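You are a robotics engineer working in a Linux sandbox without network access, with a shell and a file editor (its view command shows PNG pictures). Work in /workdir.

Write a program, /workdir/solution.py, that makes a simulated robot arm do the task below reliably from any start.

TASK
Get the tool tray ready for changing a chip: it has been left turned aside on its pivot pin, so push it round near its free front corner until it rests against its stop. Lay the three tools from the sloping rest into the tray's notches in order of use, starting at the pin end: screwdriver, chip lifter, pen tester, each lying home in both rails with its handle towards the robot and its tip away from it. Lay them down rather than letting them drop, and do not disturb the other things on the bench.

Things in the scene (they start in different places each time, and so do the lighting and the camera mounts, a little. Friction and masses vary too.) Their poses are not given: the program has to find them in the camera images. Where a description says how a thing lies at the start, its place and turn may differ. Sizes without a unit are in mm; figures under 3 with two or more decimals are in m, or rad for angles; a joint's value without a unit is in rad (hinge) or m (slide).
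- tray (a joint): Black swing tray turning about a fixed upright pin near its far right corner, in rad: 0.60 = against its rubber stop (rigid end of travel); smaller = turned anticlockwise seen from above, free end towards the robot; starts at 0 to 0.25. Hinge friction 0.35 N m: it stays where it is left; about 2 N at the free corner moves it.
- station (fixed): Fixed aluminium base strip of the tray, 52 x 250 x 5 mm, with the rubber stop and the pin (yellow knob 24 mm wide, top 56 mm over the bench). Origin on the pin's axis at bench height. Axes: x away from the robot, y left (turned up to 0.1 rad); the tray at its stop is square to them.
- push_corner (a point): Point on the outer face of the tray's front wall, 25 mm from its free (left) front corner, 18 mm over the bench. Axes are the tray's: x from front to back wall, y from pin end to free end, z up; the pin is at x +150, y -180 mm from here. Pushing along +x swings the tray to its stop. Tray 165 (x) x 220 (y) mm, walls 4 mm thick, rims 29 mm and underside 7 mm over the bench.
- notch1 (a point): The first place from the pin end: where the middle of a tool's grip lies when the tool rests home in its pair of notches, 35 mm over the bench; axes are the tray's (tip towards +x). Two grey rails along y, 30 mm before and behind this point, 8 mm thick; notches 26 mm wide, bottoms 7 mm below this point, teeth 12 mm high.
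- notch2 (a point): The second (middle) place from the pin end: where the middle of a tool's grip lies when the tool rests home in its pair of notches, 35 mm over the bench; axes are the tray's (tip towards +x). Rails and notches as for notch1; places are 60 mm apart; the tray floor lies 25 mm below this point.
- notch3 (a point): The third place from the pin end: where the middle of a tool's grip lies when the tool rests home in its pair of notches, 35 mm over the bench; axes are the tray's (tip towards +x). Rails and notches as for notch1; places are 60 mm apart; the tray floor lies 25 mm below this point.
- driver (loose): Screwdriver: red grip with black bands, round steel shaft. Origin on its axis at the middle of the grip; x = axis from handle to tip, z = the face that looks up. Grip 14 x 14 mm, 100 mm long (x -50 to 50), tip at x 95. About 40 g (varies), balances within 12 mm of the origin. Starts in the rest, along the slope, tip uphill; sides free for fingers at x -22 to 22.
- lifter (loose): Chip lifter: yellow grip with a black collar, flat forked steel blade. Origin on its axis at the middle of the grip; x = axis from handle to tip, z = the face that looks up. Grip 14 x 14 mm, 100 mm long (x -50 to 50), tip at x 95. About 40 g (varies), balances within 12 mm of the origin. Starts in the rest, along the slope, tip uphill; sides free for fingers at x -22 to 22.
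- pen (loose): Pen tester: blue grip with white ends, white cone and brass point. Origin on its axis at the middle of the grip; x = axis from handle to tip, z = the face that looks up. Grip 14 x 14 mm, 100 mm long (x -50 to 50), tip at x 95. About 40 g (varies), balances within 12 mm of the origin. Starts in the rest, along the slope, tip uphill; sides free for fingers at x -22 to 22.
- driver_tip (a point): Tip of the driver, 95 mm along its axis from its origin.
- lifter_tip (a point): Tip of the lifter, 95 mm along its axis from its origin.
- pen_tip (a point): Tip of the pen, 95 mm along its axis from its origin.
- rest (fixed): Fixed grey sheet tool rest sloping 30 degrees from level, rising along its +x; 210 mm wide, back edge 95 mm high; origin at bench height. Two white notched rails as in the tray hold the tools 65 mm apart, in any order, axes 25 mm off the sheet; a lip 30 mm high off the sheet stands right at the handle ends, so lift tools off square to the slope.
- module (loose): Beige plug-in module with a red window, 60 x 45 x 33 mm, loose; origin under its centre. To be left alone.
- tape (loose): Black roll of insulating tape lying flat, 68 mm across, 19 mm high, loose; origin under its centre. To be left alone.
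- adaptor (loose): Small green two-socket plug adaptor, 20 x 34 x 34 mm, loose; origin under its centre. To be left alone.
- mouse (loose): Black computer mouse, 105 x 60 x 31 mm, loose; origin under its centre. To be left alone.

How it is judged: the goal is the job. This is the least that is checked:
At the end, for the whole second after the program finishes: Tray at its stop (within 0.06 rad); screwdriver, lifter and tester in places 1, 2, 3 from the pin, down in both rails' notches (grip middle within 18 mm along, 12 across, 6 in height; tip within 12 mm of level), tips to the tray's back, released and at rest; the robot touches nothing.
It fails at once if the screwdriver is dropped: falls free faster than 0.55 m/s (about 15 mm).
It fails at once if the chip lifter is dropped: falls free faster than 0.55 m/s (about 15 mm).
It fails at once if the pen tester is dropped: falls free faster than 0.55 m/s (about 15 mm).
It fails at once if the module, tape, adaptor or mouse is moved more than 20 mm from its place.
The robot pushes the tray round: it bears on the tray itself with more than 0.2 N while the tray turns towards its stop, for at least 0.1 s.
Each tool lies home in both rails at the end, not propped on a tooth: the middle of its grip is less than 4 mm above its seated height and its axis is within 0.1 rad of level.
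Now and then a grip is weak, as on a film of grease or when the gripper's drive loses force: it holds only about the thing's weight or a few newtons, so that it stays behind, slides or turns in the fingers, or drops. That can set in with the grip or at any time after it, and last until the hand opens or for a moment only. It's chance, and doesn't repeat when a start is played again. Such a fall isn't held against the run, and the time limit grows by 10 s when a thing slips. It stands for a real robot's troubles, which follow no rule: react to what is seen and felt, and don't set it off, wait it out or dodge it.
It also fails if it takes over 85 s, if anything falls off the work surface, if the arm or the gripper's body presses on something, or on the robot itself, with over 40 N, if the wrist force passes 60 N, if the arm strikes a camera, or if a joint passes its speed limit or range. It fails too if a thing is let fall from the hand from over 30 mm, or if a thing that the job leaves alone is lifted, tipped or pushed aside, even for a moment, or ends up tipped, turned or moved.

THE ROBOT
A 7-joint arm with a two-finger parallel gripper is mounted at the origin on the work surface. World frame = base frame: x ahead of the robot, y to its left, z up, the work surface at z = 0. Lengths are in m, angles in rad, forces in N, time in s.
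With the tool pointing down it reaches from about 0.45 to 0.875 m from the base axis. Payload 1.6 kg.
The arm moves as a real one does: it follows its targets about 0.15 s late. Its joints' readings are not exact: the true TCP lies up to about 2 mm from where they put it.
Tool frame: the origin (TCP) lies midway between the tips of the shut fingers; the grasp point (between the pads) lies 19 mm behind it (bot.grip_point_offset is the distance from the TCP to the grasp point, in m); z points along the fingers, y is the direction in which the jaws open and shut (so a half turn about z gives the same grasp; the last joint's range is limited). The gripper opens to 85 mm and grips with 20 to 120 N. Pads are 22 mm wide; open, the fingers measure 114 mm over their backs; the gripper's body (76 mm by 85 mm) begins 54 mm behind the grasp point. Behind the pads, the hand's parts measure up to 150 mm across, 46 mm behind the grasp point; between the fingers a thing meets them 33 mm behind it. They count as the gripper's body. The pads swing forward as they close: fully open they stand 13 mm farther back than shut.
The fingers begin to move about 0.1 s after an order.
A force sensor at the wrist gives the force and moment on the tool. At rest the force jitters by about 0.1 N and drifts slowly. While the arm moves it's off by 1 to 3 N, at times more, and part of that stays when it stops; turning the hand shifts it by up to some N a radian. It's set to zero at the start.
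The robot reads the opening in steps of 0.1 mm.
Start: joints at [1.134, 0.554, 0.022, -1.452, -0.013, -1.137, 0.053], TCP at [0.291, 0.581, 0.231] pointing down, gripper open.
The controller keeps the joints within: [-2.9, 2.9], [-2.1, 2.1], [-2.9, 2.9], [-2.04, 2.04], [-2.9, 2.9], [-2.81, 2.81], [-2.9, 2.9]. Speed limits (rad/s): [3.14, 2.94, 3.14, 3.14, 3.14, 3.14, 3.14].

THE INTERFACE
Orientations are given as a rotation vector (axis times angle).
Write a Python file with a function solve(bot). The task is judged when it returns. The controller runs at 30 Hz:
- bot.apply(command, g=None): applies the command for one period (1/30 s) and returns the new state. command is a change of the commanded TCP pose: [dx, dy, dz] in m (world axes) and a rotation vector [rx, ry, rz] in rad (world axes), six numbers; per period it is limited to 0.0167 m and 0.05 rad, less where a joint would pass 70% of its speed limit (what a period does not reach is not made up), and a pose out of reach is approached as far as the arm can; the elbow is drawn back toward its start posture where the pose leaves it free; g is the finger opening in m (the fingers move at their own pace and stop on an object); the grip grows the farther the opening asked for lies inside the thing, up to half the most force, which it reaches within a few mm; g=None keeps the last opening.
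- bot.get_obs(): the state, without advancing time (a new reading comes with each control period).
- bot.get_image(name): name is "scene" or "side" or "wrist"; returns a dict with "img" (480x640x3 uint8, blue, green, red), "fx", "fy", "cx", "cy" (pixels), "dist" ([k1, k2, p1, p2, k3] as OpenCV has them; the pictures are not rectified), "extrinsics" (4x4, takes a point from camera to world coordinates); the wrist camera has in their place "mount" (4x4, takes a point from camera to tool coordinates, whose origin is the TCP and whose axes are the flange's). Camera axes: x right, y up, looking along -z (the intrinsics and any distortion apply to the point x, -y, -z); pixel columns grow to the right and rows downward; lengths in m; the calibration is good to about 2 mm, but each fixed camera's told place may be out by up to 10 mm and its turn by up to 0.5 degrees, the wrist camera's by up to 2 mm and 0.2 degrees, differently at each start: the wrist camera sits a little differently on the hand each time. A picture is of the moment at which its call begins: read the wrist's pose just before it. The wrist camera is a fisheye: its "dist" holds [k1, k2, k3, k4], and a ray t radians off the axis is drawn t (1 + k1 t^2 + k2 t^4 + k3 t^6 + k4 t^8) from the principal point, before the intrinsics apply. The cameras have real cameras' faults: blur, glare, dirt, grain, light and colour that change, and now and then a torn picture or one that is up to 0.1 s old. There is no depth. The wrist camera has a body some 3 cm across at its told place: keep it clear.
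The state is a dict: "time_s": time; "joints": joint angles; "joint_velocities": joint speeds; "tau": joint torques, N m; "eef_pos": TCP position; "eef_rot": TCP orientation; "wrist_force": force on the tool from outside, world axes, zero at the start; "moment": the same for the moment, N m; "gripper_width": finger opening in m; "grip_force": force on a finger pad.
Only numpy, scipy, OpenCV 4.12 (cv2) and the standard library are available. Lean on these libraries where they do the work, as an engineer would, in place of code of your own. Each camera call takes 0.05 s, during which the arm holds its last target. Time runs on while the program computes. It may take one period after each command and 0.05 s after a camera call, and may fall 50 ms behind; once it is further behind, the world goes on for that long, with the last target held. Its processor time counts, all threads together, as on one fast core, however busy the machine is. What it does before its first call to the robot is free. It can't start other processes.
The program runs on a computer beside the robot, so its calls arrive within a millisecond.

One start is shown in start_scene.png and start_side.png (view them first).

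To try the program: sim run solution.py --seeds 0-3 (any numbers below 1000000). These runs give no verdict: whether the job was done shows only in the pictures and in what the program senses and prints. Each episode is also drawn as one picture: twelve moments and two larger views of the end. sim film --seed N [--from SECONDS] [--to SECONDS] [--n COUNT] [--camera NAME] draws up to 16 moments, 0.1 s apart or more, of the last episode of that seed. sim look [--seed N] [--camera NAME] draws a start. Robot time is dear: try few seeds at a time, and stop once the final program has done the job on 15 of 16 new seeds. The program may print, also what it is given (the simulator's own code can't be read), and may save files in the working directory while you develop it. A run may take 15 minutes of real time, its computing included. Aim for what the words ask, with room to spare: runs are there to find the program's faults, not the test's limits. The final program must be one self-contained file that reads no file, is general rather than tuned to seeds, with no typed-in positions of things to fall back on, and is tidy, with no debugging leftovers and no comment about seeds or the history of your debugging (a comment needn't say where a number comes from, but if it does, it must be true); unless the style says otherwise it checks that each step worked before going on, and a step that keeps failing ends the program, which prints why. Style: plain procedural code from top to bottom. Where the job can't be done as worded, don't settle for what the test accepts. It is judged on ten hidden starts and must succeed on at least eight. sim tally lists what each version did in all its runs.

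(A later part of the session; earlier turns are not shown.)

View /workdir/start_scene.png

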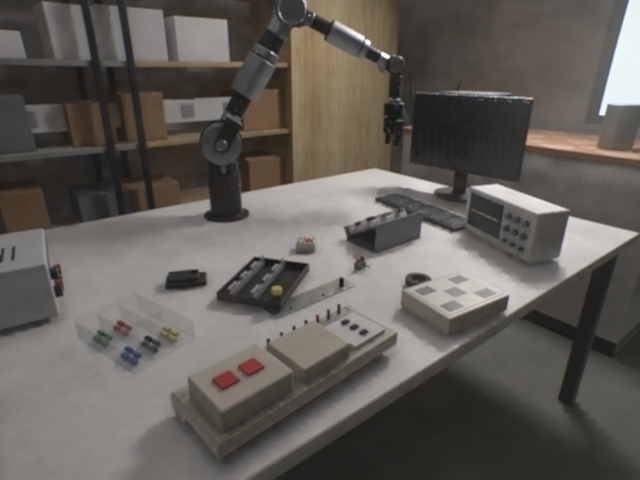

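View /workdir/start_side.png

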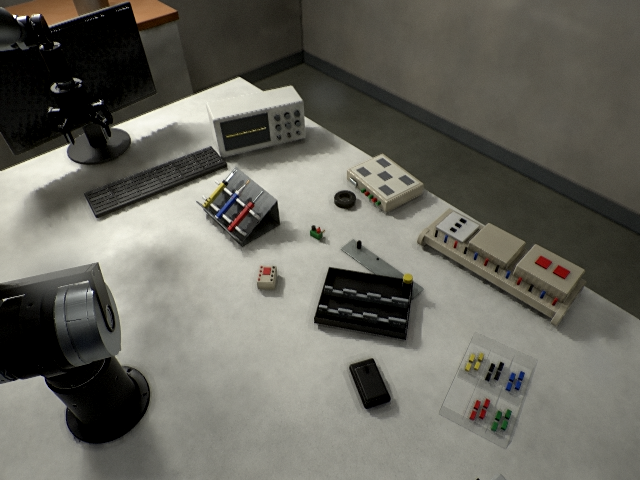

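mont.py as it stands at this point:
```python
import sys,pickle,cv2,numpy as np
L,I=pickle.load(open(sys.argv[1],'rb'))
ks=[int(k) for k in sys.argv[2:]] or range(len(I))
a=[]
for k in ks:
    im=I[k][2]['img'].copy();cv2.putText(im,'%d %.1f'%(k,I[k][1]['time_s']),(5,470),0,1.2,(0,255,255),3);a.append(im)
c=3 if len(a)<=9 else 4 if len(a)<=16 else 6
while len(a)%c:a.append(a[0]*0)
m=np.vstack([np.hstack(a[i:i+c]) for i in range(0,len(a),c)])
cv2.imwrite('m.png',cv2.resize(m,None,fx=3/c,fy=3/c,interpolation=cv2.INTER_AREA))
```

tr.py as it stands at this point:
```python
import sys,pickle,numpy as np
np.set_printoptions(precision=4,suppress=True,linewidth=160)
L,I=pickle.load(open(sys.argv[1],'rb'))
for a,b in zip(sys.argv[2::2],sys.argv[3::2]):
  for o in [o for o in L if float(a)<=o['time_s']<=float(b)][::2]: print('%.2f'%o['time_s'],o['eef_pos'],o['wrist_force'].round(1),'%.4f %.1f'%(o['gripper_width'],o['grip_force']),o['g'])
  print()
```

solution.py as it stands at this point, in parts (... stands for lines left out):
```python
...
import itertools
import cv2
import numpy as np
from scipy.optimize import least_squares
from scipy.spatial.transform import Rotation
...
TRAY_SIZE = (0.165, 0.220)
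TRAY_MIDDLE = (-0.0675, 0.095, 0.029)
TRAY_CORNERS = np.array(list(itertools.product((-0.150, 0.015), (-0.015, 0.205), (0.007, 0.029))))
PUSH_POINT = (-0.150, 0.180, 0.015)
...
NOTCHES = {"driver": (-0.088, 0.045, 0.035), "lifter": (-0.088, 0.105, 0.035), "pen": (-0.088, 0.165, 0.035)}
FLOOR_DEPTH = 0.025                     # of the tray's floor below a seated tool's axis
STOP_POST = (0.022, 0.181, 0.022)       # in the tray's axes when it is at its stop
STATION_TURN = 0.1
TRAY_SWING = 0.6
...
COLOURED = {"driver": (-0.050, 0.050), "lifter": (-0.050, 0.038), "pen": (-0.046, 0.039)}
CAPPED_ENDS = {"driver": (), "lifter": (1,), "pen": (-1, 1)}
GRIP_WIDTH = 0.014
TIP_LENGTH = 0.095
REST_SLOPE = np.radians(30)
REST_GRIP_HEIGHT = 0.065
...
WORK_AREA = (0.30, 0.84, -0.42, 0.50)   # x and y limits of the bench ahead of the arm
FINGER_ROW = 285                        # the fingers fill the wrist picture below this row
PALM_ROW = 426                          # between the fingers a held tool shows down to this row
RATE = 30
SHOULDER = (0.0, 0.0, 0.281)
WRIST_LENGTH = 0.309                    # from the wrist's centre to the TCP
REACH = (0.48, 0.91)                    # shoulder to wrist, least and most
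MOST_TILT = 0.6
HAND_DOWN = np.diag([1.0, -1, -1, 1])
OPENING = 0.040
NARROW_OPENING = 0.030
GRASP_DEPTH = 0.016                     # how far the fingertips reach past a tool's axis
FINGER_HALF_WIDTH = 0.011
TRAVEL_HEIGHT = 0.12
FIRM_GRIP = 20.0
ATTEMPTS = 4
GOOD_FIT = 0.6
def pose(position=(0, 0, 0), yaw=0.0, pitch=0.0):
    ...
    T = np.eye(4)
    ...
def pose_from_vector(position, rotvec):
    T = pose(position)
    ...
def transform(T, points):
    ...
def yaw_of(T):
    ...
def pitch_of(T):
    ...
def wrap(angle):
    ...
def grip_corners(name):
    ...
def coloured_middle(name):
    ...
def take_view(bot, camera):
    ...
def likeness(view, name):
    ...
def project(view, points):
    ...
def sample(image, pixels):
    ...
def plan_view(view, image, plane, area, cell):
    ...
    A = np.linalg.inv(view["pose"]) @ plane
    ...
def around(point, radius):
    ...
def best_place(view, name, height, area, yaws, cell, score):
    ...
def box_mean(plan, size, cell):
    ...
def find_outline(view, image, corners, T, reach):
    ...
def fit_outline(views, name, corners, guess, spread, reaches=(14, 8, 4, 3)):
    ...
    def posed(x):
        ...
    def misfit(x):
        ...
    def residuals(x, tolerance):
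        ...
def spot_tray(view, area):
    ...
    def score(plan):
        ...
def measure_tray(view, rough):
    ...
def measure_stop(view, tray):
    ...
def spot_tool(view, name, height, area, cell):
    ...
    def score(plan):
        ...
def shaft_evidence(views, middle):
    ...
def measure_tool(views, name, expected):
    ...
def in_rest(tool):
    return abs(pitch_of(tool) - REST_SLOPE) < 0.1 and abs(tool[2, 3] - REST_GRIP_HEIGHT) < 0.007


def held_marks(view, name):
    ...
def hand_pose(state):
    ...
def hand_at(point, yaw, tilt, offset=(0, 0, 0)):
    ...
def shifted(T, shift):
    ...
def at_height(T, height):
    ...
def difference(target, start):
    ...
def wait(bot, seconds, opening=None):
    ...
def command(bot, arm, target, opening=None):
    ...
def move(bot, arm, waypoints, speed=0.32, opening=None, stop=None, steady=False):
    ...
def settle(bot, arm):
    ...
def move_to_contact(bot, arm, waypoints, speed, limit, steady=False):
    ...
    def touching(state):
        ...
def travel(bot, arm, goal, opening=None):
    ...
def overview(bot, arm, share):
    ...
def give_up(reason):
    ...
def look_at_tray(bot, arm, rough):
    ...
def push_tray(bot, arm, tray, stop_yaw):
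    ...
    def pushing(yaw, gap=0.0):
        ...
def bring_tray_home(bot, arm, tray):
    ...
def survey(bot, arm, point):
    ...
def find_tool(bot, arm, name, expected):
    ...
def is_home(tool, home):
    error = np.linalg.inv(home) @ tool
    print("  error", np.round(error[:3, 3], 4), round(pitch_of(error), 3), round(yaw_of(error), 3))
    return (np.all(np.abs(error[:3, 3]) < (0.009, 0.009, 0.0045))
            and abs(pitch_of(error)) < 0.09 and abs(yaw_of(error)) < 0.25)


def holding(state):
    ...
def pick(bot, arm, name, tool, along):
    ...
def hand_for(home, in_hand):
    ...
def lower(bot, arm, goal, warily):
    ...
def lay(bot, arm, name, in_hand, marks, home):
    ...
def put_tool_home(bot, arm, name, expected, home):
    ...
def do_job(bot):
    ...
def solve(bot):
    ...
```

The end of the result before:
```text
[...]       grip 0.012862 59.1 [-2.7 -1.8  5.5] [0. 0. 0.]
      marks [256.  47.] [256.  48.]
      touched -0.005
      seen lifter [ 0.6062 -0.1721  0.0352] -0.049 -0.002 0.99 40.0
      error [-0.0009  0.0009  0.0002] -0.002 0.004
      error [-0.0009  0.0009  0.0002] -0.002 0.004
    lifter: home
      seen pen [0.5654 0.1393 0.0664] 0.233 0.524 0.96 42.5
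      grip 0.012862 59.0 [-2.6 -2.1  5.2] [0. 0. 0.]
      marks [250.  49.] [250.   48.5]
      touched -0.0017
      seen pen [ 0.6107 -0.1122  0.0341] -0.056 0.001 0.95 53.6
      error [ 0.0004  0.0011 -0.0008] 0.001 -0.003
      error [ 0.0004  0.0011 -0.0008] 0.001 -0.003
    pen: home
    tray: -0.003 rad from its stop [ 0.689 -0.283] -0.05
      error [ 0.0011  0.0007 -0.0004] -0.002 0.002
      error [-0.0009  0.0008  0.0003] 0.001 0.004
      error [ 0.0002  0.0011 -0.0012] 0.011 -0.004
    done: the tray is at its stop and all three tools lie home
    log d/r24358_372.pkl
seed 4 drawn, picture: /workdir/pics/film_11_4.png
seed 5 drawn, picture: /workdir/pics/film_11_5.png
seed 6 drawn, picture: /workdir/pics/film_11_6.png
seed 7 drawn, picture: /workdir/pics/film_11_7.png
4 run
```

```bash
cd /workdir; cat > ends.py <<'E'
import sys,cv2,numpy as np
a=[]
for f in sys.argv[1:]:
    im=cv2.imread(f)[675:,:600].copy();cv2.putText(im,f[10:-4],(5,440),0,1,(0,255,255),2);a.append(im)
while len(a)%4:a.append(a[0]*0)
cv2.imwrite('m2.png',cv2.resize(np.vstack([np.hstack(a[i:i+4]) for i in range(0,len(a),4)]),None,fx=.8,fy=.8))
E
python3 ends.py pics/film_11_*.png; python3 tr.py d/r24358_372.pkl 34.5 38.2 | cut -c1-80; python3 mont.py d/r24358_372.pkl 1 2 3 12 13 14 20 21 22
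```

View /workdir/m2.png

View /workdir/m.png

```text
34.50 [ 0.6038 -0.1729  0.1013] [ 0.3 -0.9 -0.5] 0.0138 6.0 None
34.57 [ 0.6036 -0.1729  0.0947] [-0.3 -0.1  0.1] 0.0138 6.0 None
34.63 [ 0.6036 -0.1729  0.0878] [-0.3 -0.5 -0.3] 0.0138 6.0 None
34.70 [ 0.6035 -0.1729  0.0808] [ 0.5 -0.2 -0.3] 0.0138 6.0 None
34.77 [ 0.6035 -0.1729  0.0736] [ 0.2 -0.3  0.2] 0.0138 6.0 None
34.83 [ 0.6035 -0.1729  0.0666] [-0.6 -1.  -0.8] 0.0138 6.0 None
34.90 [ 0.6034 -0.1729  0.0598] [ 0.2 -0.4 -1.2] 0.0138 6.0 None
34.97 [ 0.6034 -0.1729  0.0535] [-0.  -0.5  0.1] 0.0138 6.0 None
35.03 [ 0.6034 -0.1729  0.0478] [ 0.8 -0.7 -0.5] 0.0138 6.0 None
35.10 [ 0.6034 -0.1729  0.0428] [-0.  -0.8  0.1] 0.0138 6.0 None
35.17 [ 0.6033 -0.1729  0.0388] [-0.1 -0.9 -0.7] 0.0138 6.0 None
35.23 [ 0.6034 -0.1729  0.036 ] [-0.  -0.8 -0.9] 0.0138 6.0 None
35.30 [ 0.6034 -0.1729  0.0345] [-0.4 -0.7 -0.6] 0.0138 6.0 None
35.37 [ 0.6035 -0.1729  0.0341] [-0.1 -0.8 -0.3] 0.0138 6.0 None
35.43 [ 0.6036 -0.1729  0.0339] [-0.2 -0.8 -0.2] 0.0138 6.0 None
35.50 [ 0.6037 -0.173   0.0337] [-0.2 -0.8 -0.2] 0.0138 6.0 None
35.57 [ 0.6038 -0.173   0.0334] [-0.1 -0.6 -0.2] 0.0138 6.0 None
35.63 [ 0.6039 -0.173   0.0328] [-0.2 -0.5 -0.2] 0.0138 6.0 None
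35.70 [ 0.6038 -0.173   0.0319] [-0.3 -0.7 -0.4] 0.0138 6.0 None
35.77 [ 0.6037 -0.173   0.0308] [-0.3 -0.5 -0.5] 0.0138 6.0 None
35.83 [ 0.6036 -0.1729  0.0298] [-0.3 -0.5 -0.4] 0.0138 6.0 None
35.90 [ 0.6036 -0.1729  0.0289] [-0.2 -0.7 -0.4] 0.0138 6.0 None
35.97 [ 0.6036 -0.1729  0.028 ] [-0.3 -0.5 -0.9] 0.0138 6.0 None
36.03 [ 0.6036 -0.1729  0.0271] [-0.4 -0.6 -0.8] 0.0138 6.0 None
36.10 [ 0.6036 -0.1729  0.0263] [ 0.1 -0.7 -0.4] 0.0138 6.0 None
36.17 [ 0.6036 -0.1729  0.0254] [ 0.2 -0.8 -0.1] 0.0138 6.0 None
36.23 [ 0.6036 -0.1729  0.0246] [-0.2 -0.9 -0.1] 0.0138 6.0 None
36.30 [ 0.6036 -0.1729  0.0238] [-0.1 -0.7 -0.1] 0.0138 6.0 None
36.37 [ 0.6036 -0.1729  0.0229] [ 0.1 -0.4 -0.5] 0.0138 6.0 None
36.43 [ 0.6036 -0.1729  0.022 ] [-0.1 -0.4 -0.4] 0.0138 6.0 None
36.50 [ 0.6036 -0.1729  0.0212] [-0.2 -0.6 -0.2] 0.0138 6.0 None
36.57 [ 0.6036 -0.1729  0.0204] [-0.3 -0.7 -0.3] 0.0138 6.0 None
36.63 [ 0.6035 -0.1729  0.0195] [-0.3 -0.8 -0.4] 0.0138 6.0 None
36.70 [ 0.6035 -0.1729  0.0187] [-0.1 -0.5 -0.4] 0.0138 6.0 None
36.77 [ 0.6036 -0.1729  0.0179] [-0.2 -0.6  0.7] 0.0138 6.0 None
36.83 [ 0.6036 -0.1729  0.0171] [-0.5 -0.4  0.5] 0.0138 6.0 None
36.90 [ 0.6037 -0.1729  0.0163] [-0.4 -0.4  0.6] 0.0138 6.0 None
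36.97 [ 0.6036 -0.1729  0.0154] [-0.2 -0.4  0.6] 0.0138 6.0 None
37.03 [ 0.6035 -0.1729  0.0149] [ 0.  -0.7  0.6] 0.0140 6.0 None
37.10 [ 0.6035 -0.1729  0.0148] [-0.1 -0.7  0.5] 0.0140 6.0 None
37.17 [ 0.6035 -0.1729  0.0148] [-0.1  0.2 11.1] 0.0130 62.1 0.04
37.23 [ 0.6036 -0.173   0.0148] [-0.6  0.3  9. ] 0.0130 61.2 0.04
37.30 [ 0.6035 -0.1729  0.0146] [-0.1 -0.6 -0.2] 0.0214 0.0 0.04
37.37 [ 0.6034 -0.1729  0.0145] [ 0.  -0.7 -0.2] 0.0313 0.0 0.04
37.43 [ 0.6034 -0.1729  0.0144] [-0.  -0.7 -0.1] 0.0396 0.0 0.04
37.50 [ 0.6034 -0.1729  0.0144] [-0.1 -0.7 -0.1] 0.0400 0.0 0.04
37.57 [ 0.6033 -0.1729  0.0143] [-0.1 -0.7 -0.1] 0.0400 0.0 0.04
37.63 [ 0.6033 -0.1729  0.0143] [-0.1 -0.8 -0.1] 0.0400 0.0 None
37.70 [ 0.6033 -0.1729  0.0142] [-0.1 -0.8 -0.3] 0.0400 0.0 None
37.77 [ 0.6035 -0.1728  0.015 ] [ 0.4 -0.4 -0.7] 0.0400 0.0 None
37.83 [ 0.6028 -0.1727  0.0182] [-0.  -0.5 -0.8] 0.0400 0.0 None
37.90 [ 0.6022 -0.1726  0.0238] [-0.2 -0.6  0. ] 0.0400 0.0 None
37.97 [ 0.6024 -0.1727  0.0315] [-0.6 -0.6  0.2] 0.0400 0.0 None
38.03 [ 0.6031 -0.173   0.0399] [ 0.  -1.1  0.6] 0.0400 0.0 None
38.10 [ 0.6038 -0.1732  0.0474] [-0.6 -0.6  0.6] 0.0400 0.0 None
38.17 [ 0.6042 -0.1733  0.0526] [ 0.2 -0.3  0.6] 0.0400 0.0 0.04
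```

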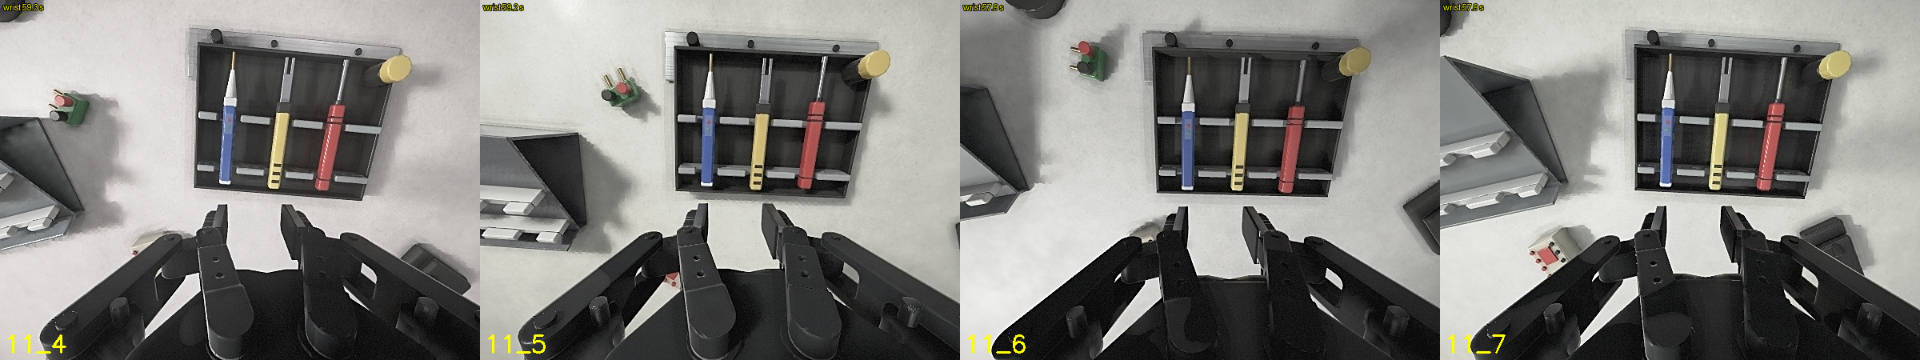

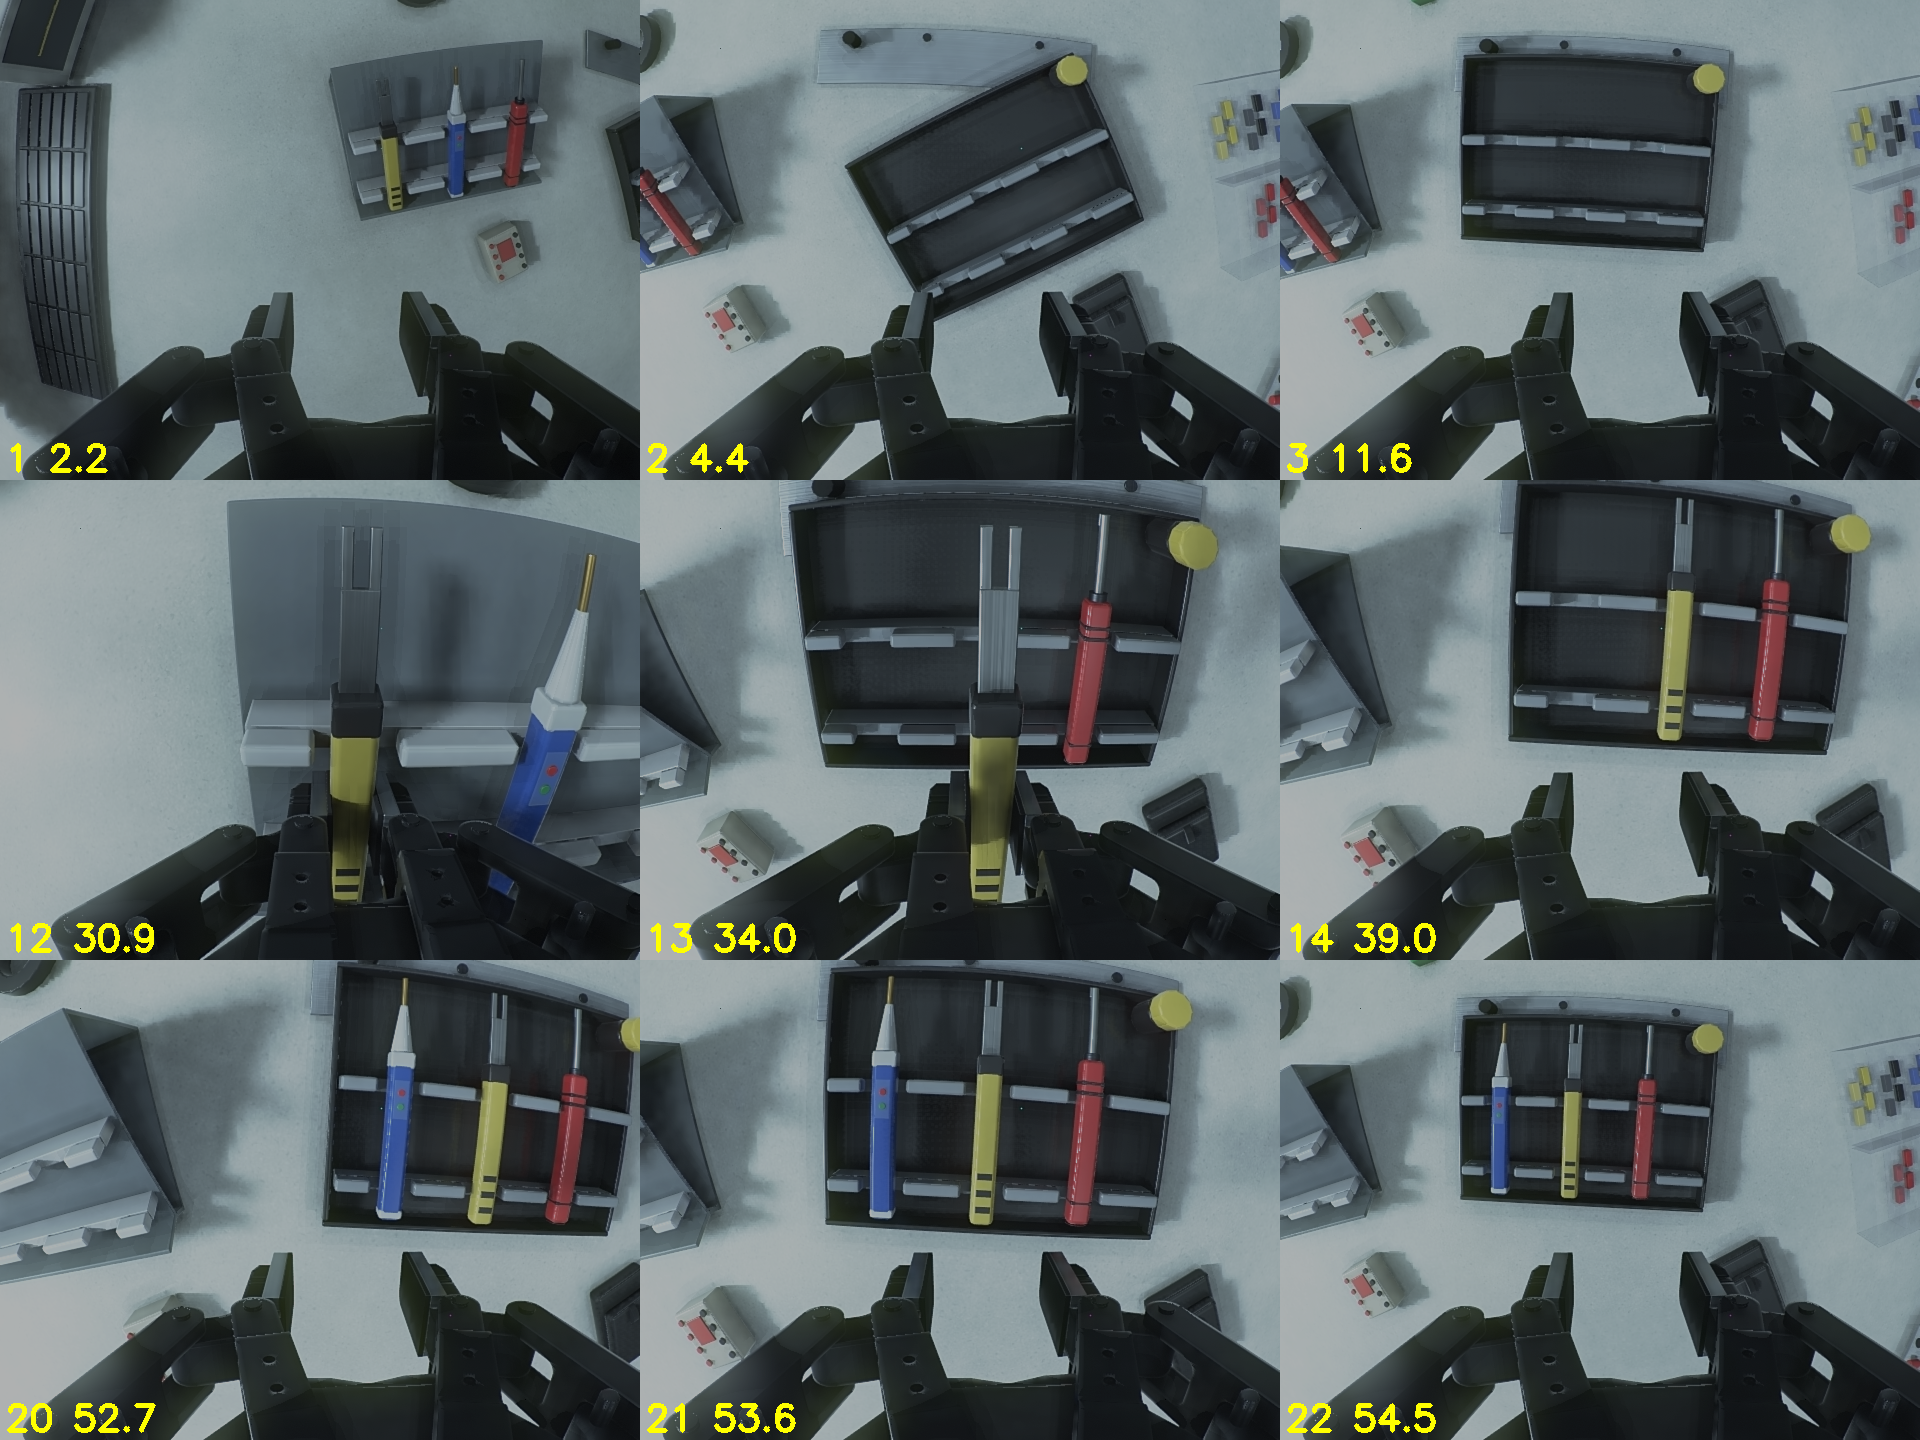

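```bash
cd /workdir; sed -i 's/(0.009, 0.009, 0.0045)/(0.009, 0.009, 0.007)/; s/REST_GRIP_HEIGHT) < 0.007/REST_GRIP_HEIGHT) < 0.009/' solution.py
cat > inj.txt <<'E'

_s2 = solve
_pick = pick
CUR = {}
def pick(bot, arm, name, tool, along):
    first = name not in CUR.setdefault('seen', set()); CUR['seen'].add(name)
    f = PLAN.get(name) if first else None
    r = _pick(bot, arm, name, tool, f[3] if f else along)
    CUR['f'] = f if r else None; CUR['t'] = bot.get_obs()['time_s']
    if f and not r: CUR['seen'].discard(name)
    return r
def solve(bot):
    class B:
        t = 0
        def apply(s, c, g=None):
            f = CUR.get('f')
            if f:
                dt = bot.get_obs()['time_s'] - CUR['t']
                if dt > f[0] + f[1]: g = 0.0 if g is None else g; CUR['f'] = None
                elif dt > f[0]: g = f[2]
            return bot.apply(c, g)
        def get_obs(s): return bot.get_obs()
        def get_image(s, n): return bot.get_image(n)
    _s2(B())
E
(cat solution.py wrap.txt; echo "PLAN=dict(driver=(0.45,.15,.019,0),lifter=(1.0,.15,.019,0),pen=(1.6,.15,.019,0))"; cat inj.txt) > devA.py
(cat solution.py wrap.txt; echo "PLAN=dict(driver=(0.3,.4,.01400,-.02),lifter=(0.3,.4,.01400,.02),pen=(0.3,.6,.01402,-.02))"; cat inj.txt) > devB.py
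sim run devA.py --seeds 8-9; sim run devB.py --seeds 10
```

```text
seed 8: stopped at 22.97 s: the force at the wrist passed 60 N (22.97 s, 0.15 s of it while the program computed)
  peaks (forces smoothed over 0.04 s; joint_speed as a share of its limit): {'wrist_N': 64.14, 'joint_speed': 0.37}
  printed:
    tray: +0.370 rad from its stop [ 0.687 -0.191] 0.066
    tray: -0.007 rad from its stop [ 0.687 -0.192] 0.061
      seen driver [0.5483 0.2525 0.066 ] -0.059 0.524 0.94 13.6
      error [-0.026   0.4059  0.031 ] 0.524 -0.113
      grip 0.012753 60.5 [-6.1 -0.4 12.6] [0. 0. 0.]
    driver: it fell from the fingers
      seen driver [0.5315 0.2095 0.0686] -0.051 0.524 0.82 19.6
      seen again driver [0.5275 0.2096 0.0687] -0.05 0.524 0.91 21.2
      error [-0.049   0.3642  0.0337] 0.524 -0.105
    log d/r24403_276.pkl
seed 9: ran (49.48 s, 0.21 s of it while the program computed)
  peaks (forces smoothed over 0.04 s; joint_speed as a share of its limit): {'wrist_N': 15.14, 'joint_speed': 0.35}
  printed:
    tray: +0.407 rad from its stop [ 0.666 -0.185] 0.068
    tray: -0.004 rad from its stop [ 0.665 -0.185] 0.058
      seen driver [0.5228 0.2716 0.0663] -0.088 0.524 0.97 13.6
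      error [-0.03    0.4184  0.0313] 0.524 -0.141
    driver: the grip is weak, gripping again
      grip 0.012862 60.7 [-7.4 -1.4 13.3] [0. 0. 0.]
    driver: it fell from the fingers
      seen driver [0.5438 0.1863 0.0095] -0.251 -0.005 1.0 20.7
      error [-0.0136  0.3322 -0.0255] -0.005 -0.305
      grip 0.0 0.0 [-0.8 -0.7 -0.2] [ 0.0008 -0.0005  0.0429]
    driver: it did not come up with the hand
      seen driver [0.5442 0.1861 0.0089] -0.251 -0.005 1.0 26.1
      error [-0.0132  0.332  -0.0261] -0.005 -0.305
      grip 0.0 0.0 [-0.7 -0.6 -0.4] [ 0.0001 -0.0008  0.0278]
    driver: it did not come up with the hand
      seen driver [0.5442 0.1861 0.0089] -0.252 -0.007 1.0 32.0
      error [-0.0133  0.332  -0.0261] -0.007 -0.305
      grip 0.0 0.0 [-0.7 -0.6 -0.5] [ 0.0011 -0.0005  0.0329]
    driver: it did not come up with the hand
      seen driver [0.5441 0.1861 0.0087] -0.251 -0.006 0.99 37.7
      error [-0.0133  0.332  -0.0263] -0.006 -0.304
      grip 0.0 0.0 [-0.6 -0.7 -0.5] [ 0.0003 -0.0006  0.0429]
    driver: it did not come up with the hand
      seen driver [0.5442 0.1861 0.0089] -0.251 -0.007 1.0 42.9
      error [-0.0133  0.332  -0.0261] -0.007 -0.304
      grip 0.0 0.0 [-0.4 -0.5 -0.3] [ 0.0003 -0.0006  0.0429]
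    driver: it did not come up with the hand
      seen driver [0.5442 0.1861 0.0087] -0.251 -0.009 1.0 48.1
      error [-0.0133  0.332  -0.0263] -0.009 -0.305
    stopped: the driver does not come to lie in its notches
    log d/r24420_162.pkl
seed 8 drawn, picture: /workdir/pics/film_13_8.png
seed 9 drawn, picture: /workdir/pics/film_13_9.png
2 run
seed 10: stopped at 16.07 s: the force at the wrist passed 60 N (16.07 s, 0.13 s of it while the program computed)
  peaks (forces smoothed over 0.04 s; joint_speed as a share of its limit): {'wrist_N': 63.47, 'joint_speed': 0.39}
  printed:
    tray: +0.457 rad from its stop [ 0.738 -0.267] -0.056
    tray: -0.006 rad from its stop [ 0.737 -0.267] -0.064
      seen driver [0.5489 0.3108 0.0642] 0.068 0.524 0.98 14.5
      error [-0.1403  0.5186  0.0292] 0.524 0.137
    log d/r24435_530.pkl
seed 10 drawn, picture: /workdir/pics/film_14_10.png
1 run
```

```bash
cd /workdir; python3 tr.py d/r24403_276.pkl 22.4 23 | cut -c1-80;python3 tr.py d/r24435_530.pkl 15.7 23 | cut -c1-80; python3 mont.py d/r24403_276.pkl 5 6 7 8 9 10; cp m.png m2.png; python3 mont.py d/r24420_162.pkl 7 8 9 10 11 12; python3 -c "
import cv2,numpy as np
cv2.imwrite('m.png',np.vstack([cv2.imread('m2.png'),cv2.imread('m.png')]))"
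```

View /workdir/m.png

```text
22.40 [0.5127 0.2103 0.0878] [-0.5  1.4  0. ] 0.0400 0.0 None
22.47 [0.5134 0.2097 0.086 ] [-0.5  1.2 -0.3] 0.0400 0.0 None
22.53 [0.5148 0.2095 0.0831] [-0.6  1.8 -0.5] 0.0400 0.0 None
22.60 [0.5167 0.2097 0.0796] [ 0.   1.8 -0.1] 0.0400 0.0 None
22.67 [0.5187 0.2098 0.0757] [-0.3  1.5  0.1] 0.0400 0.0 None
22.73 [0.5208 0.2097 0.0717] [-0.6  0.8 -0.2] 0.0400 0.0 None
22.80 [0.523  0.2095 0.0677] [-0.4  0.5 -0.3] 0.0400 0.0 None
22.87 [0.5251 0.2093 0.064 ] [-0.2  1.  -0.8] 0.0400 0.0 None
22.93 [0.5265 0.2091 0.0611] [-31.2   5.4  66.7] 0.0400 37.0 None

15.70 [0.5168 0.3083 0.0716] [-0.3 -0.3  0.2] 0.0400 0.0 None
15.77 [0.5176 0.309  0.0692] [ 0.2 -0.5  0.4] 0.0400 0.0 None
15.83 [0.5191 0.3097 0.0662] [ 0.9  0.2 -0.1] 0.0400 0.0 None
15.90 [0.5212 0.3097 0.0628] [-0.1 -0.1 -0.3] 0.0400 0.0 None
15.97 [0.5235 0.3095 0.059 ] [0.1 0.  0.4] 0.0400 0.0 None
16.03 [0.5259 0.3091 0.0552] [-10.6   0.9  21.3] 0.0400 12.6 None
```

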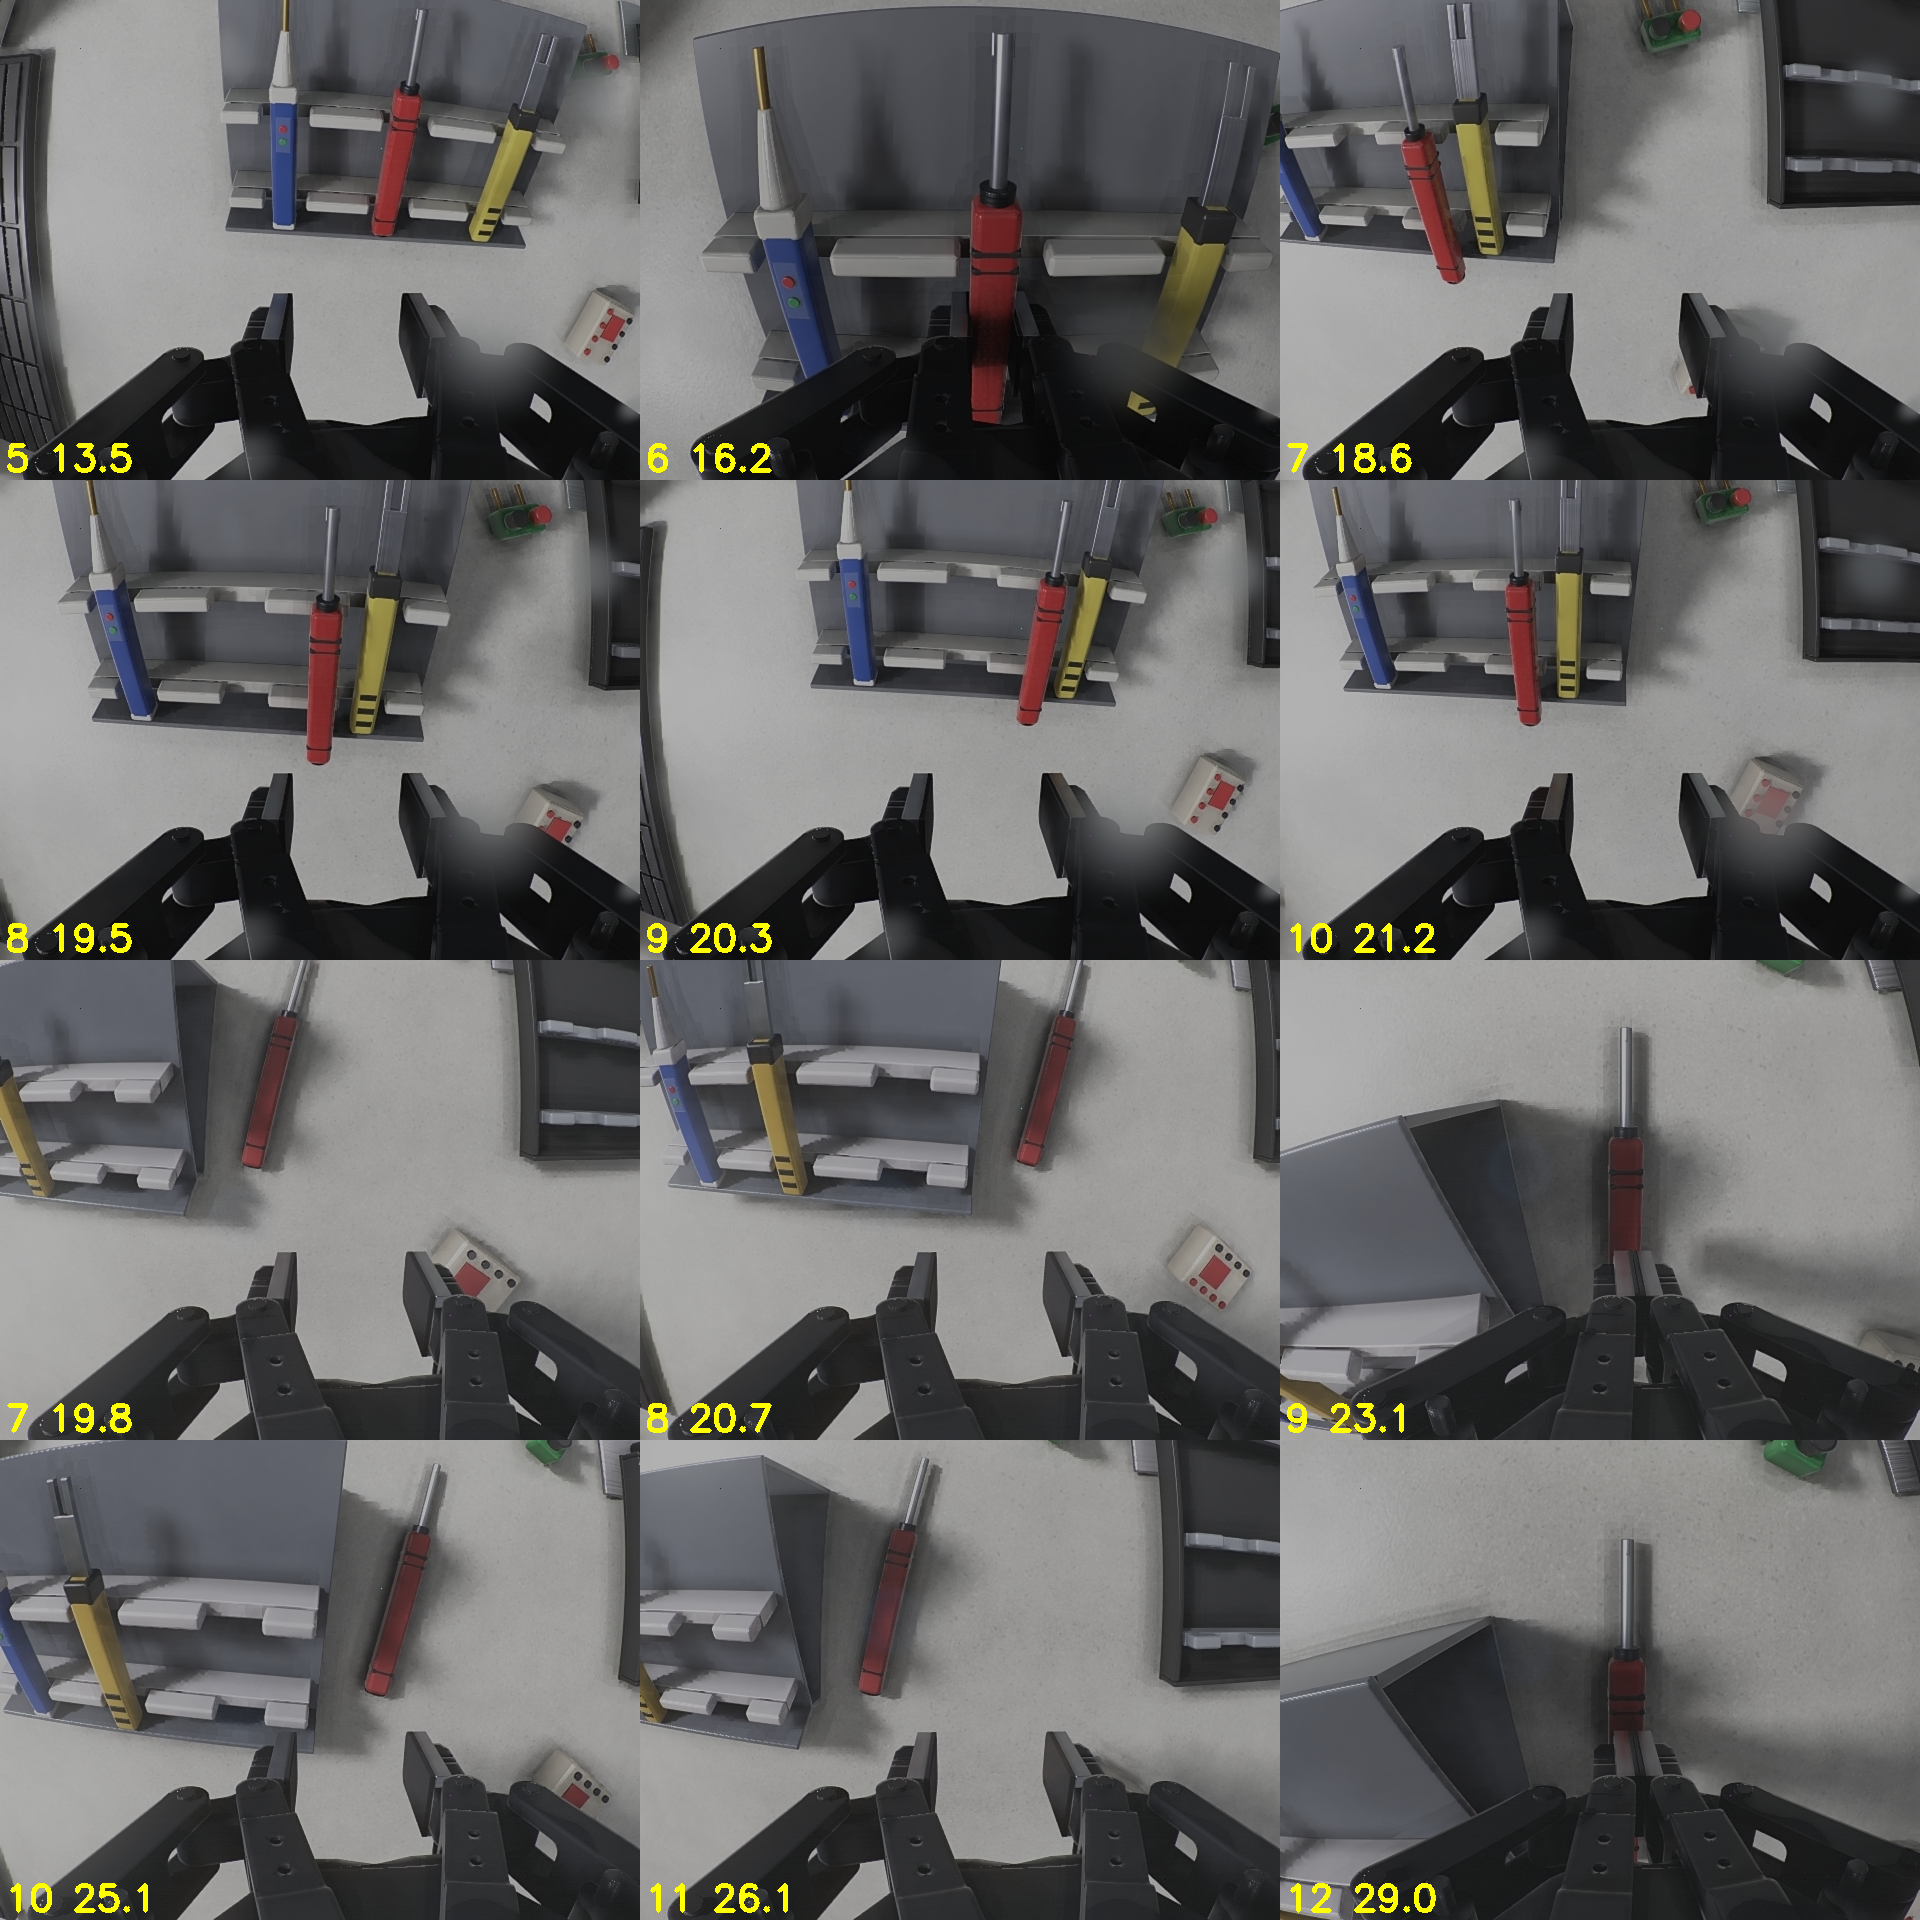

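```bash
cd /workdir; sed -i 's/<=float(b)\]\[::2\]/<=float(b)]/; s/o\[.wrist_force.\].round(1),/o["wrist_force"].round(1),o["moment"].round(2),/' tr.py; python3 tr.py d/r24420_162.pkl 21.5 22.4 27.0 28.3 | cut -c1-100; python3 tr.py d/r24403_276.pkl 22.8 23;python3 tr.py d/r24435_530.pkl 15.9 23; sim film --seed 9 --from 21.5 --to 29 --n 6 --camera side
```

```text
21.52 [0.5459 0.1837 0.0639] [-2.2 -1.3 -1.9] [-0.   -0.01  0.02] 0.0300 0.0 0.03
21.55 [0.5455 0.1837 0.0558] [-1.5 -0.8 -1.8] [ 0.01 -0.01  0.02] 0.0300 0.0 0.03
21.58 [0.5451 0.1837 0.0488] [-0.7 -1.2 -1.4] [0.01 0.   0.02] 0.0300 0.0 0.03
21.62 [0.5448 0.1836 0.043 ] [-1.4 -0.1 -2.1] [ 0.01 -0.01  0.02] 0.0300 0.0 None
21.65 [0.5445 0.1836 0.0385] [-1.5 -0.2 -1.8] [-0.01 -0.02  0.02] 0.0300 0.0 None
21.68 [0.5442 0.1836 0.0356] [-1.  -0.8 -1.4] [ 0.   -0.    0.02] 0.0300 0.0 None
21.72 [0.5441 0.1839 0.0339] [-0.7 -0.8 -1.1] [ 0.   -0.01  0.01] 0.0300 0.0 None
21.75 [0.5442 0.1843 0.0333] [-0.9 -0.7 -0.8] [ 0.   -0.    0.02] 0.0300 0.0 None
21.78 [0.5444 0.1847 0.0333] [-0.5 -0.7 -0.4] [-0.04 -0.01  0.02] 0.0300 0.0 None
21.82 [0.5445 0.185  0.0334] [-0.8 -1.8  0. ] [-0.18  0.02  0.03] 0.0300 0.0 None
21.85 [0.5445 0.1852 0.0336] [-1.1 -1.7 -0.3] [-0.2   0.04  0.04] 0.0300 0.0 None
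21.88 [0.5444 0.1854 0.0337] [-1.  -2.  -0.4] [-0.24  0.05  0.03] 0.0300 0.0 None
21.92 [0.5444 0.1856 0.0339] [-1.2 -2.1 -0.3] [-0.23  0.06  0.05] 0.0300 0.0 None
21.95 [0.5445 0.1856 0.0341] [-1.3 -2.3 -0.3] [-0.25  0.06  0.04] 0.0300 0.0 None
21.98 [0.5445 0.1857 0.0342] [-1.3 -2.7 -0. ] [-0.29  0.06  0.04] 0.0300 0.0 None
22.02 [0.5445 0.1857 0.0341] [-1.5 -3.1  1.2] [-0.28  0.1   0.05] 0.0300 0.0 None
22.05 [0.5445 0.1858 0.034 ] [-1.9 -3.4  2.4] [-0.27  0.16  0.07] 0.0300 0.0 None
22.08 [0.5446 0.1858 0.0339] [-2.4 -3.7  3.6] [-0.25  0.22  0.1 ] 0.0300 0.0 None
22.12 [0.5447 0.1858 0.0338] [-2.  -4.5  3.5] [-0.41  0.18  0.07] 0.0300 0.0 None
22.15 [0.5448 0.1857 0.0335] [-1.6 -4.4  3.7] [-0.35  0.13  0.05] 0.0300 0.0 None
22.18 [0.5449 0.1857 0.0335] [-0.9 -3.7  0.9] [-0.41  0.03  0.03] 0.0300 0.0 None
22.22 [0.5449 0.1856 0.0334] [-1.3 -3.6  1. ] [-0.38  0.07  0.04] 0.0300 0.0 None
22.25 [0.545  0.1856 0.0335] [-1.5 -3.5 -0. ] [-0.43  0.1   0.05] 0.0300 0.0 None
22.28 [0.5449 0.1856 0.0336] [-1.4 -3.1 -0.6] [-0.38  0.06  0.04] 0.0300 0.0 None
22.32 [0.5448 0.1857 0.0338] [-1.4 -2.6 -0.4] [-0.29  0.06  0.04] 0.0300 0.0 None
22.35 [0.5447 0.1858 0.0342] [-1.3 -2.3 -0.4] [-0.24  0.07  0.04] 0.0300 0.0 None
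22.38 [0.5445 0.186  0.0346] [-1.3 -1.8 -0.3] [-0.21  0.06  0.04] 0.0300 0.0 None

27.00 [0.5572 0.182  0.0327] [-0.9 -0.6  0.1] [ 0.   -0.01  0.03] 0.0300 0.0 None
27.03 [0.5575 0.1821 0.0331] [-1.  -0.7  0. ] [ 0.   -0.01  0.03] 0.0300 0.0 None
27.07 [0.5576 0.1822 0.0334] [-0.7 -0.9  0.1] [ 0.   -0.01  0.02] 0.0300 0.0 None
27.10 [0.5578 0.1824 0.0336] [-0.6 -0.7  0.1] [-0.   -0.01  0.02] 0.0300 0.0 None
27.13 [0.5579 0.1826 0.0336] [-0.9 -0.7  0.1] [ 0.   -0.01  0.02] 0.0300 0.0 None
27.17 [0.558  0.1829 0.0335] [-1.  -0.8 -0.2] [ 0.   -0.    0.02] 0.0300 0.0 None
27.20 [0.5583 0.1832 0.0334] [-0.9 -0.7 -0.2] [-0.    0.    0.02] 0.0300 0.0 None
27.23 [0.5585 0.1833 0.0333] [-0.9 -0.4  0.1] [ 0.01 -0.01  0.03] 0.0300 0.0 None
27.27 [0.5588 0.1834 0.0329] [-1.1 -0.6  0.1] [ 0.01 -0.01  0.03] 0.0300 0.0 None
27.30 [0.5589 0.1834 0.0324] [-0.9 -0.6  0.1] [-0.   -0.    0.02] 0.0300 0.0 None
27.33 [0.5591 0.1834 0.0317] [-1.1 -0.6  0.1] [ 0.01 -0.    0.02] 0.0300 0.0 None
27.37 [0.5592 0.1834 0.031 ] [-0.5 -0.9  0.1] [ 0.01 -0.    0.02] 0.0300 0.0 None
27.40 [0.5592 0.1833 0.0302] [-0.1 -0.9 -0. ] [ 0.01 -0.01  0.02] 0.0300 0.0 None
27.43 [0.559  0.1832 0.0293] [-0.3 -0.7 -0.5] [-0.   -0.01  0.01] 0.0300 0.0 None
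27.47 [0.5588 0.1831 0.0285] [-0.1 -0.6 -0. ] [0.   0.   0.01] 0.0300 0.0 None
27.50 [0.5586 0.1829 0.0276] [-0.8 -0.3 -0.1] [-0.   -0.    0.01] 0.0300 0.0 None
27.53 [0.5585 0.1828 0.0269] [-0.5 -0.8 -0.1] [-0.   -0.    0.02] 0.0300 0.0 None
27.57 [0.5584 0.1828 0.0261] [-0.8 -0.8 -0.1] [ 0.01 -0.    0.02] 0.0300 0.0 None
27.60 [0.5583 0.1827 0.0254] [-0.4 -0.7 -0.1] [0.   0.   0.02] 0.0300 0.0 None
27.63 [0.5582 0.1827 0.0248] [-0.7 -0.7  0. ] [0.   0.   0.02] 0.0300 0.0 None
27.67 [0.5582 0.1826 0.0241] [-0.6 -0.5 -0. ] [ 0.   -0.    0.01] 0.0300 0.0 None
27.70 [0.5582 0.1826 0.0235] [-0.6 -0.4 -0.2] [-0.   -0.01  0.01] 0.0300 0.0 None
27.73 [0.5581 0.1826 0.0229] [-0.7 -0.4 -0.3] [ 0.   -0.01  0.02] 0.0300 0.0 None
27.77 [0.5581 0.1826 0.0223] [-0.4 -0.6 -0.3] [ 0.   -0.    0.01] 0.0300 0.0 None
27.80 [0.5581 0.1826 0.0217] [-0.5 -0.6 -0.4] [ 0.   -0.    0.02] 0.0300 0.0 None
27.83 [0.5581 0.1826 0.0211] [-0.8 -1.  -0.3] [-0.01 -0.01  0.01] 0.0300 0.0 None
27.87 [0.558  0.1826 0.0205] [-1.1 -1.3  0.2] [-0.07  0.02  0.02] 0.0300 0.0 None
27.90 [0.558  0.1824 0.0199] [-1.5 -1.9  1. ] [-0.11  0.05  0.02] 0.0300 0.0 None
27.93 [0.5579 0.1822 0.0193] [-1.8 -2.6  1.6] [-0.15  0.06  0.02] 0.0300 0.0 None
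27.97 [0.5579 0.182  0.0187] [-2.2 -3.   2.4] [-0.2   0.09  0.02] 0.0300 0.0 None
28.00 [0.5578 0.1818 0.0182] [-2.4 -3.8  3. ] [-0.26  0.12  0.02] 0.0300 0.0 None
28.03 [0.5578 0.1816 0.0176] [-2.9 -4.2  3.6] [-0.33  0.15  0.02] 0.0300 0.0 None
28.07 [0.5577 0.1814 0.0171] [-2.6 -4.2  3.3] [-0.32  0.12  0.01] 0.0300 0.0 None
28.10 [0.5577 0.1813 0.0168] [-1.9 -3.8  0.2] [-0.38  0.08 -0.01] 0.0300 0.0 None
28.13 [0.5577 0.1812 0.0168] [-2.2 -3.8  0.5] [-0.39  0.14  0.01] 0.0300 0.0 None
28.17 [0.5577 0.1812 0.0168] [-2.2 -3.6 -0. ] [-0.41  0.16  0.02] 0.0300 0.0 None
28.20 [0.5577 0.1812 0.0169] [-1.4 -3.2 -0.5] [-0.35  0.06 -0.01] 0.0300 0.0 None
28.23 [0.5576 0.1813 0.0172] [-1.4 -2.6 -0.6] [-0.26  0.04 -0.  ] 0.0300 0.0 None
28.27 [0.5575 0.1815 0.0176] [-1.1 -2.  -0.6] [-0.2   0.03  0.  ] 0.0300 0.0 None
28.30 [0.5575 0.1817 0.0182] [-1.  -1.6 -0.5] [-0.13  0.03  0.01] 0.0300 0.0 None

22.80 [0.523  0.2095 0.0677] [-0.4  0.5 -0.3] [ 0.01  0.17 -0.01] 0.0400 0.0 None
22.83 [0.5241 0.2094 0.0658] [-0.8  0.8 -0.6] [ 0.01  0.17 -0.01] 0.0400 0.0 None
22.87 [0.5251 0.2093 0.064 ] [-0.2  1.  -0.8] [ 0.01  0.17 -0.01] 0.0400 0.0 None
22.90 [0.526  0.2092 0.0623] [-7.7  2.1 15.1] [-0.24  0.69 -0.16] 0.0400 9.0 None
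22.93 [0.5265 0.2091 0.0611] [-31.2   5.4  66.7] [-0.97  2.18 -0.59] 0.0400 37.0 None

15.90 [0.5212 0.3097 0.0628] [-0.1 -0.1 -0.3] [0.   0.17 0.01] 0.0400 0.0 None
15.93 [0.5223 0.3096 0.0609] [ 0.2  0.1 -0. ] [-0.01  0.17  0.01] 0.0400 0.0 None
15.97 [0.5235 0.3095 0.059 ] [0.1 0.  0.4] [-0.    0.17  0.  ] 0.0400 0.0 None
16.00 [0.5247 0.3093 0.0571] [ 0.2 -0.2  0.6] [-0.02  0.17 -0.  ] 0.0400 0.0 None
16.03 [0.5259 0.3091 0.0552] [-10.6   0.9  21.3] [0.38 1.29 0.13] 0.0400 12.6 None
16.07 [0.5262 0.3091 0.0542] [-46.1  -1.5  93.9] [0.15 4.41 0.13] 0.0400 51.6 None

picture: /workdir/pics/part_0_9.png
```

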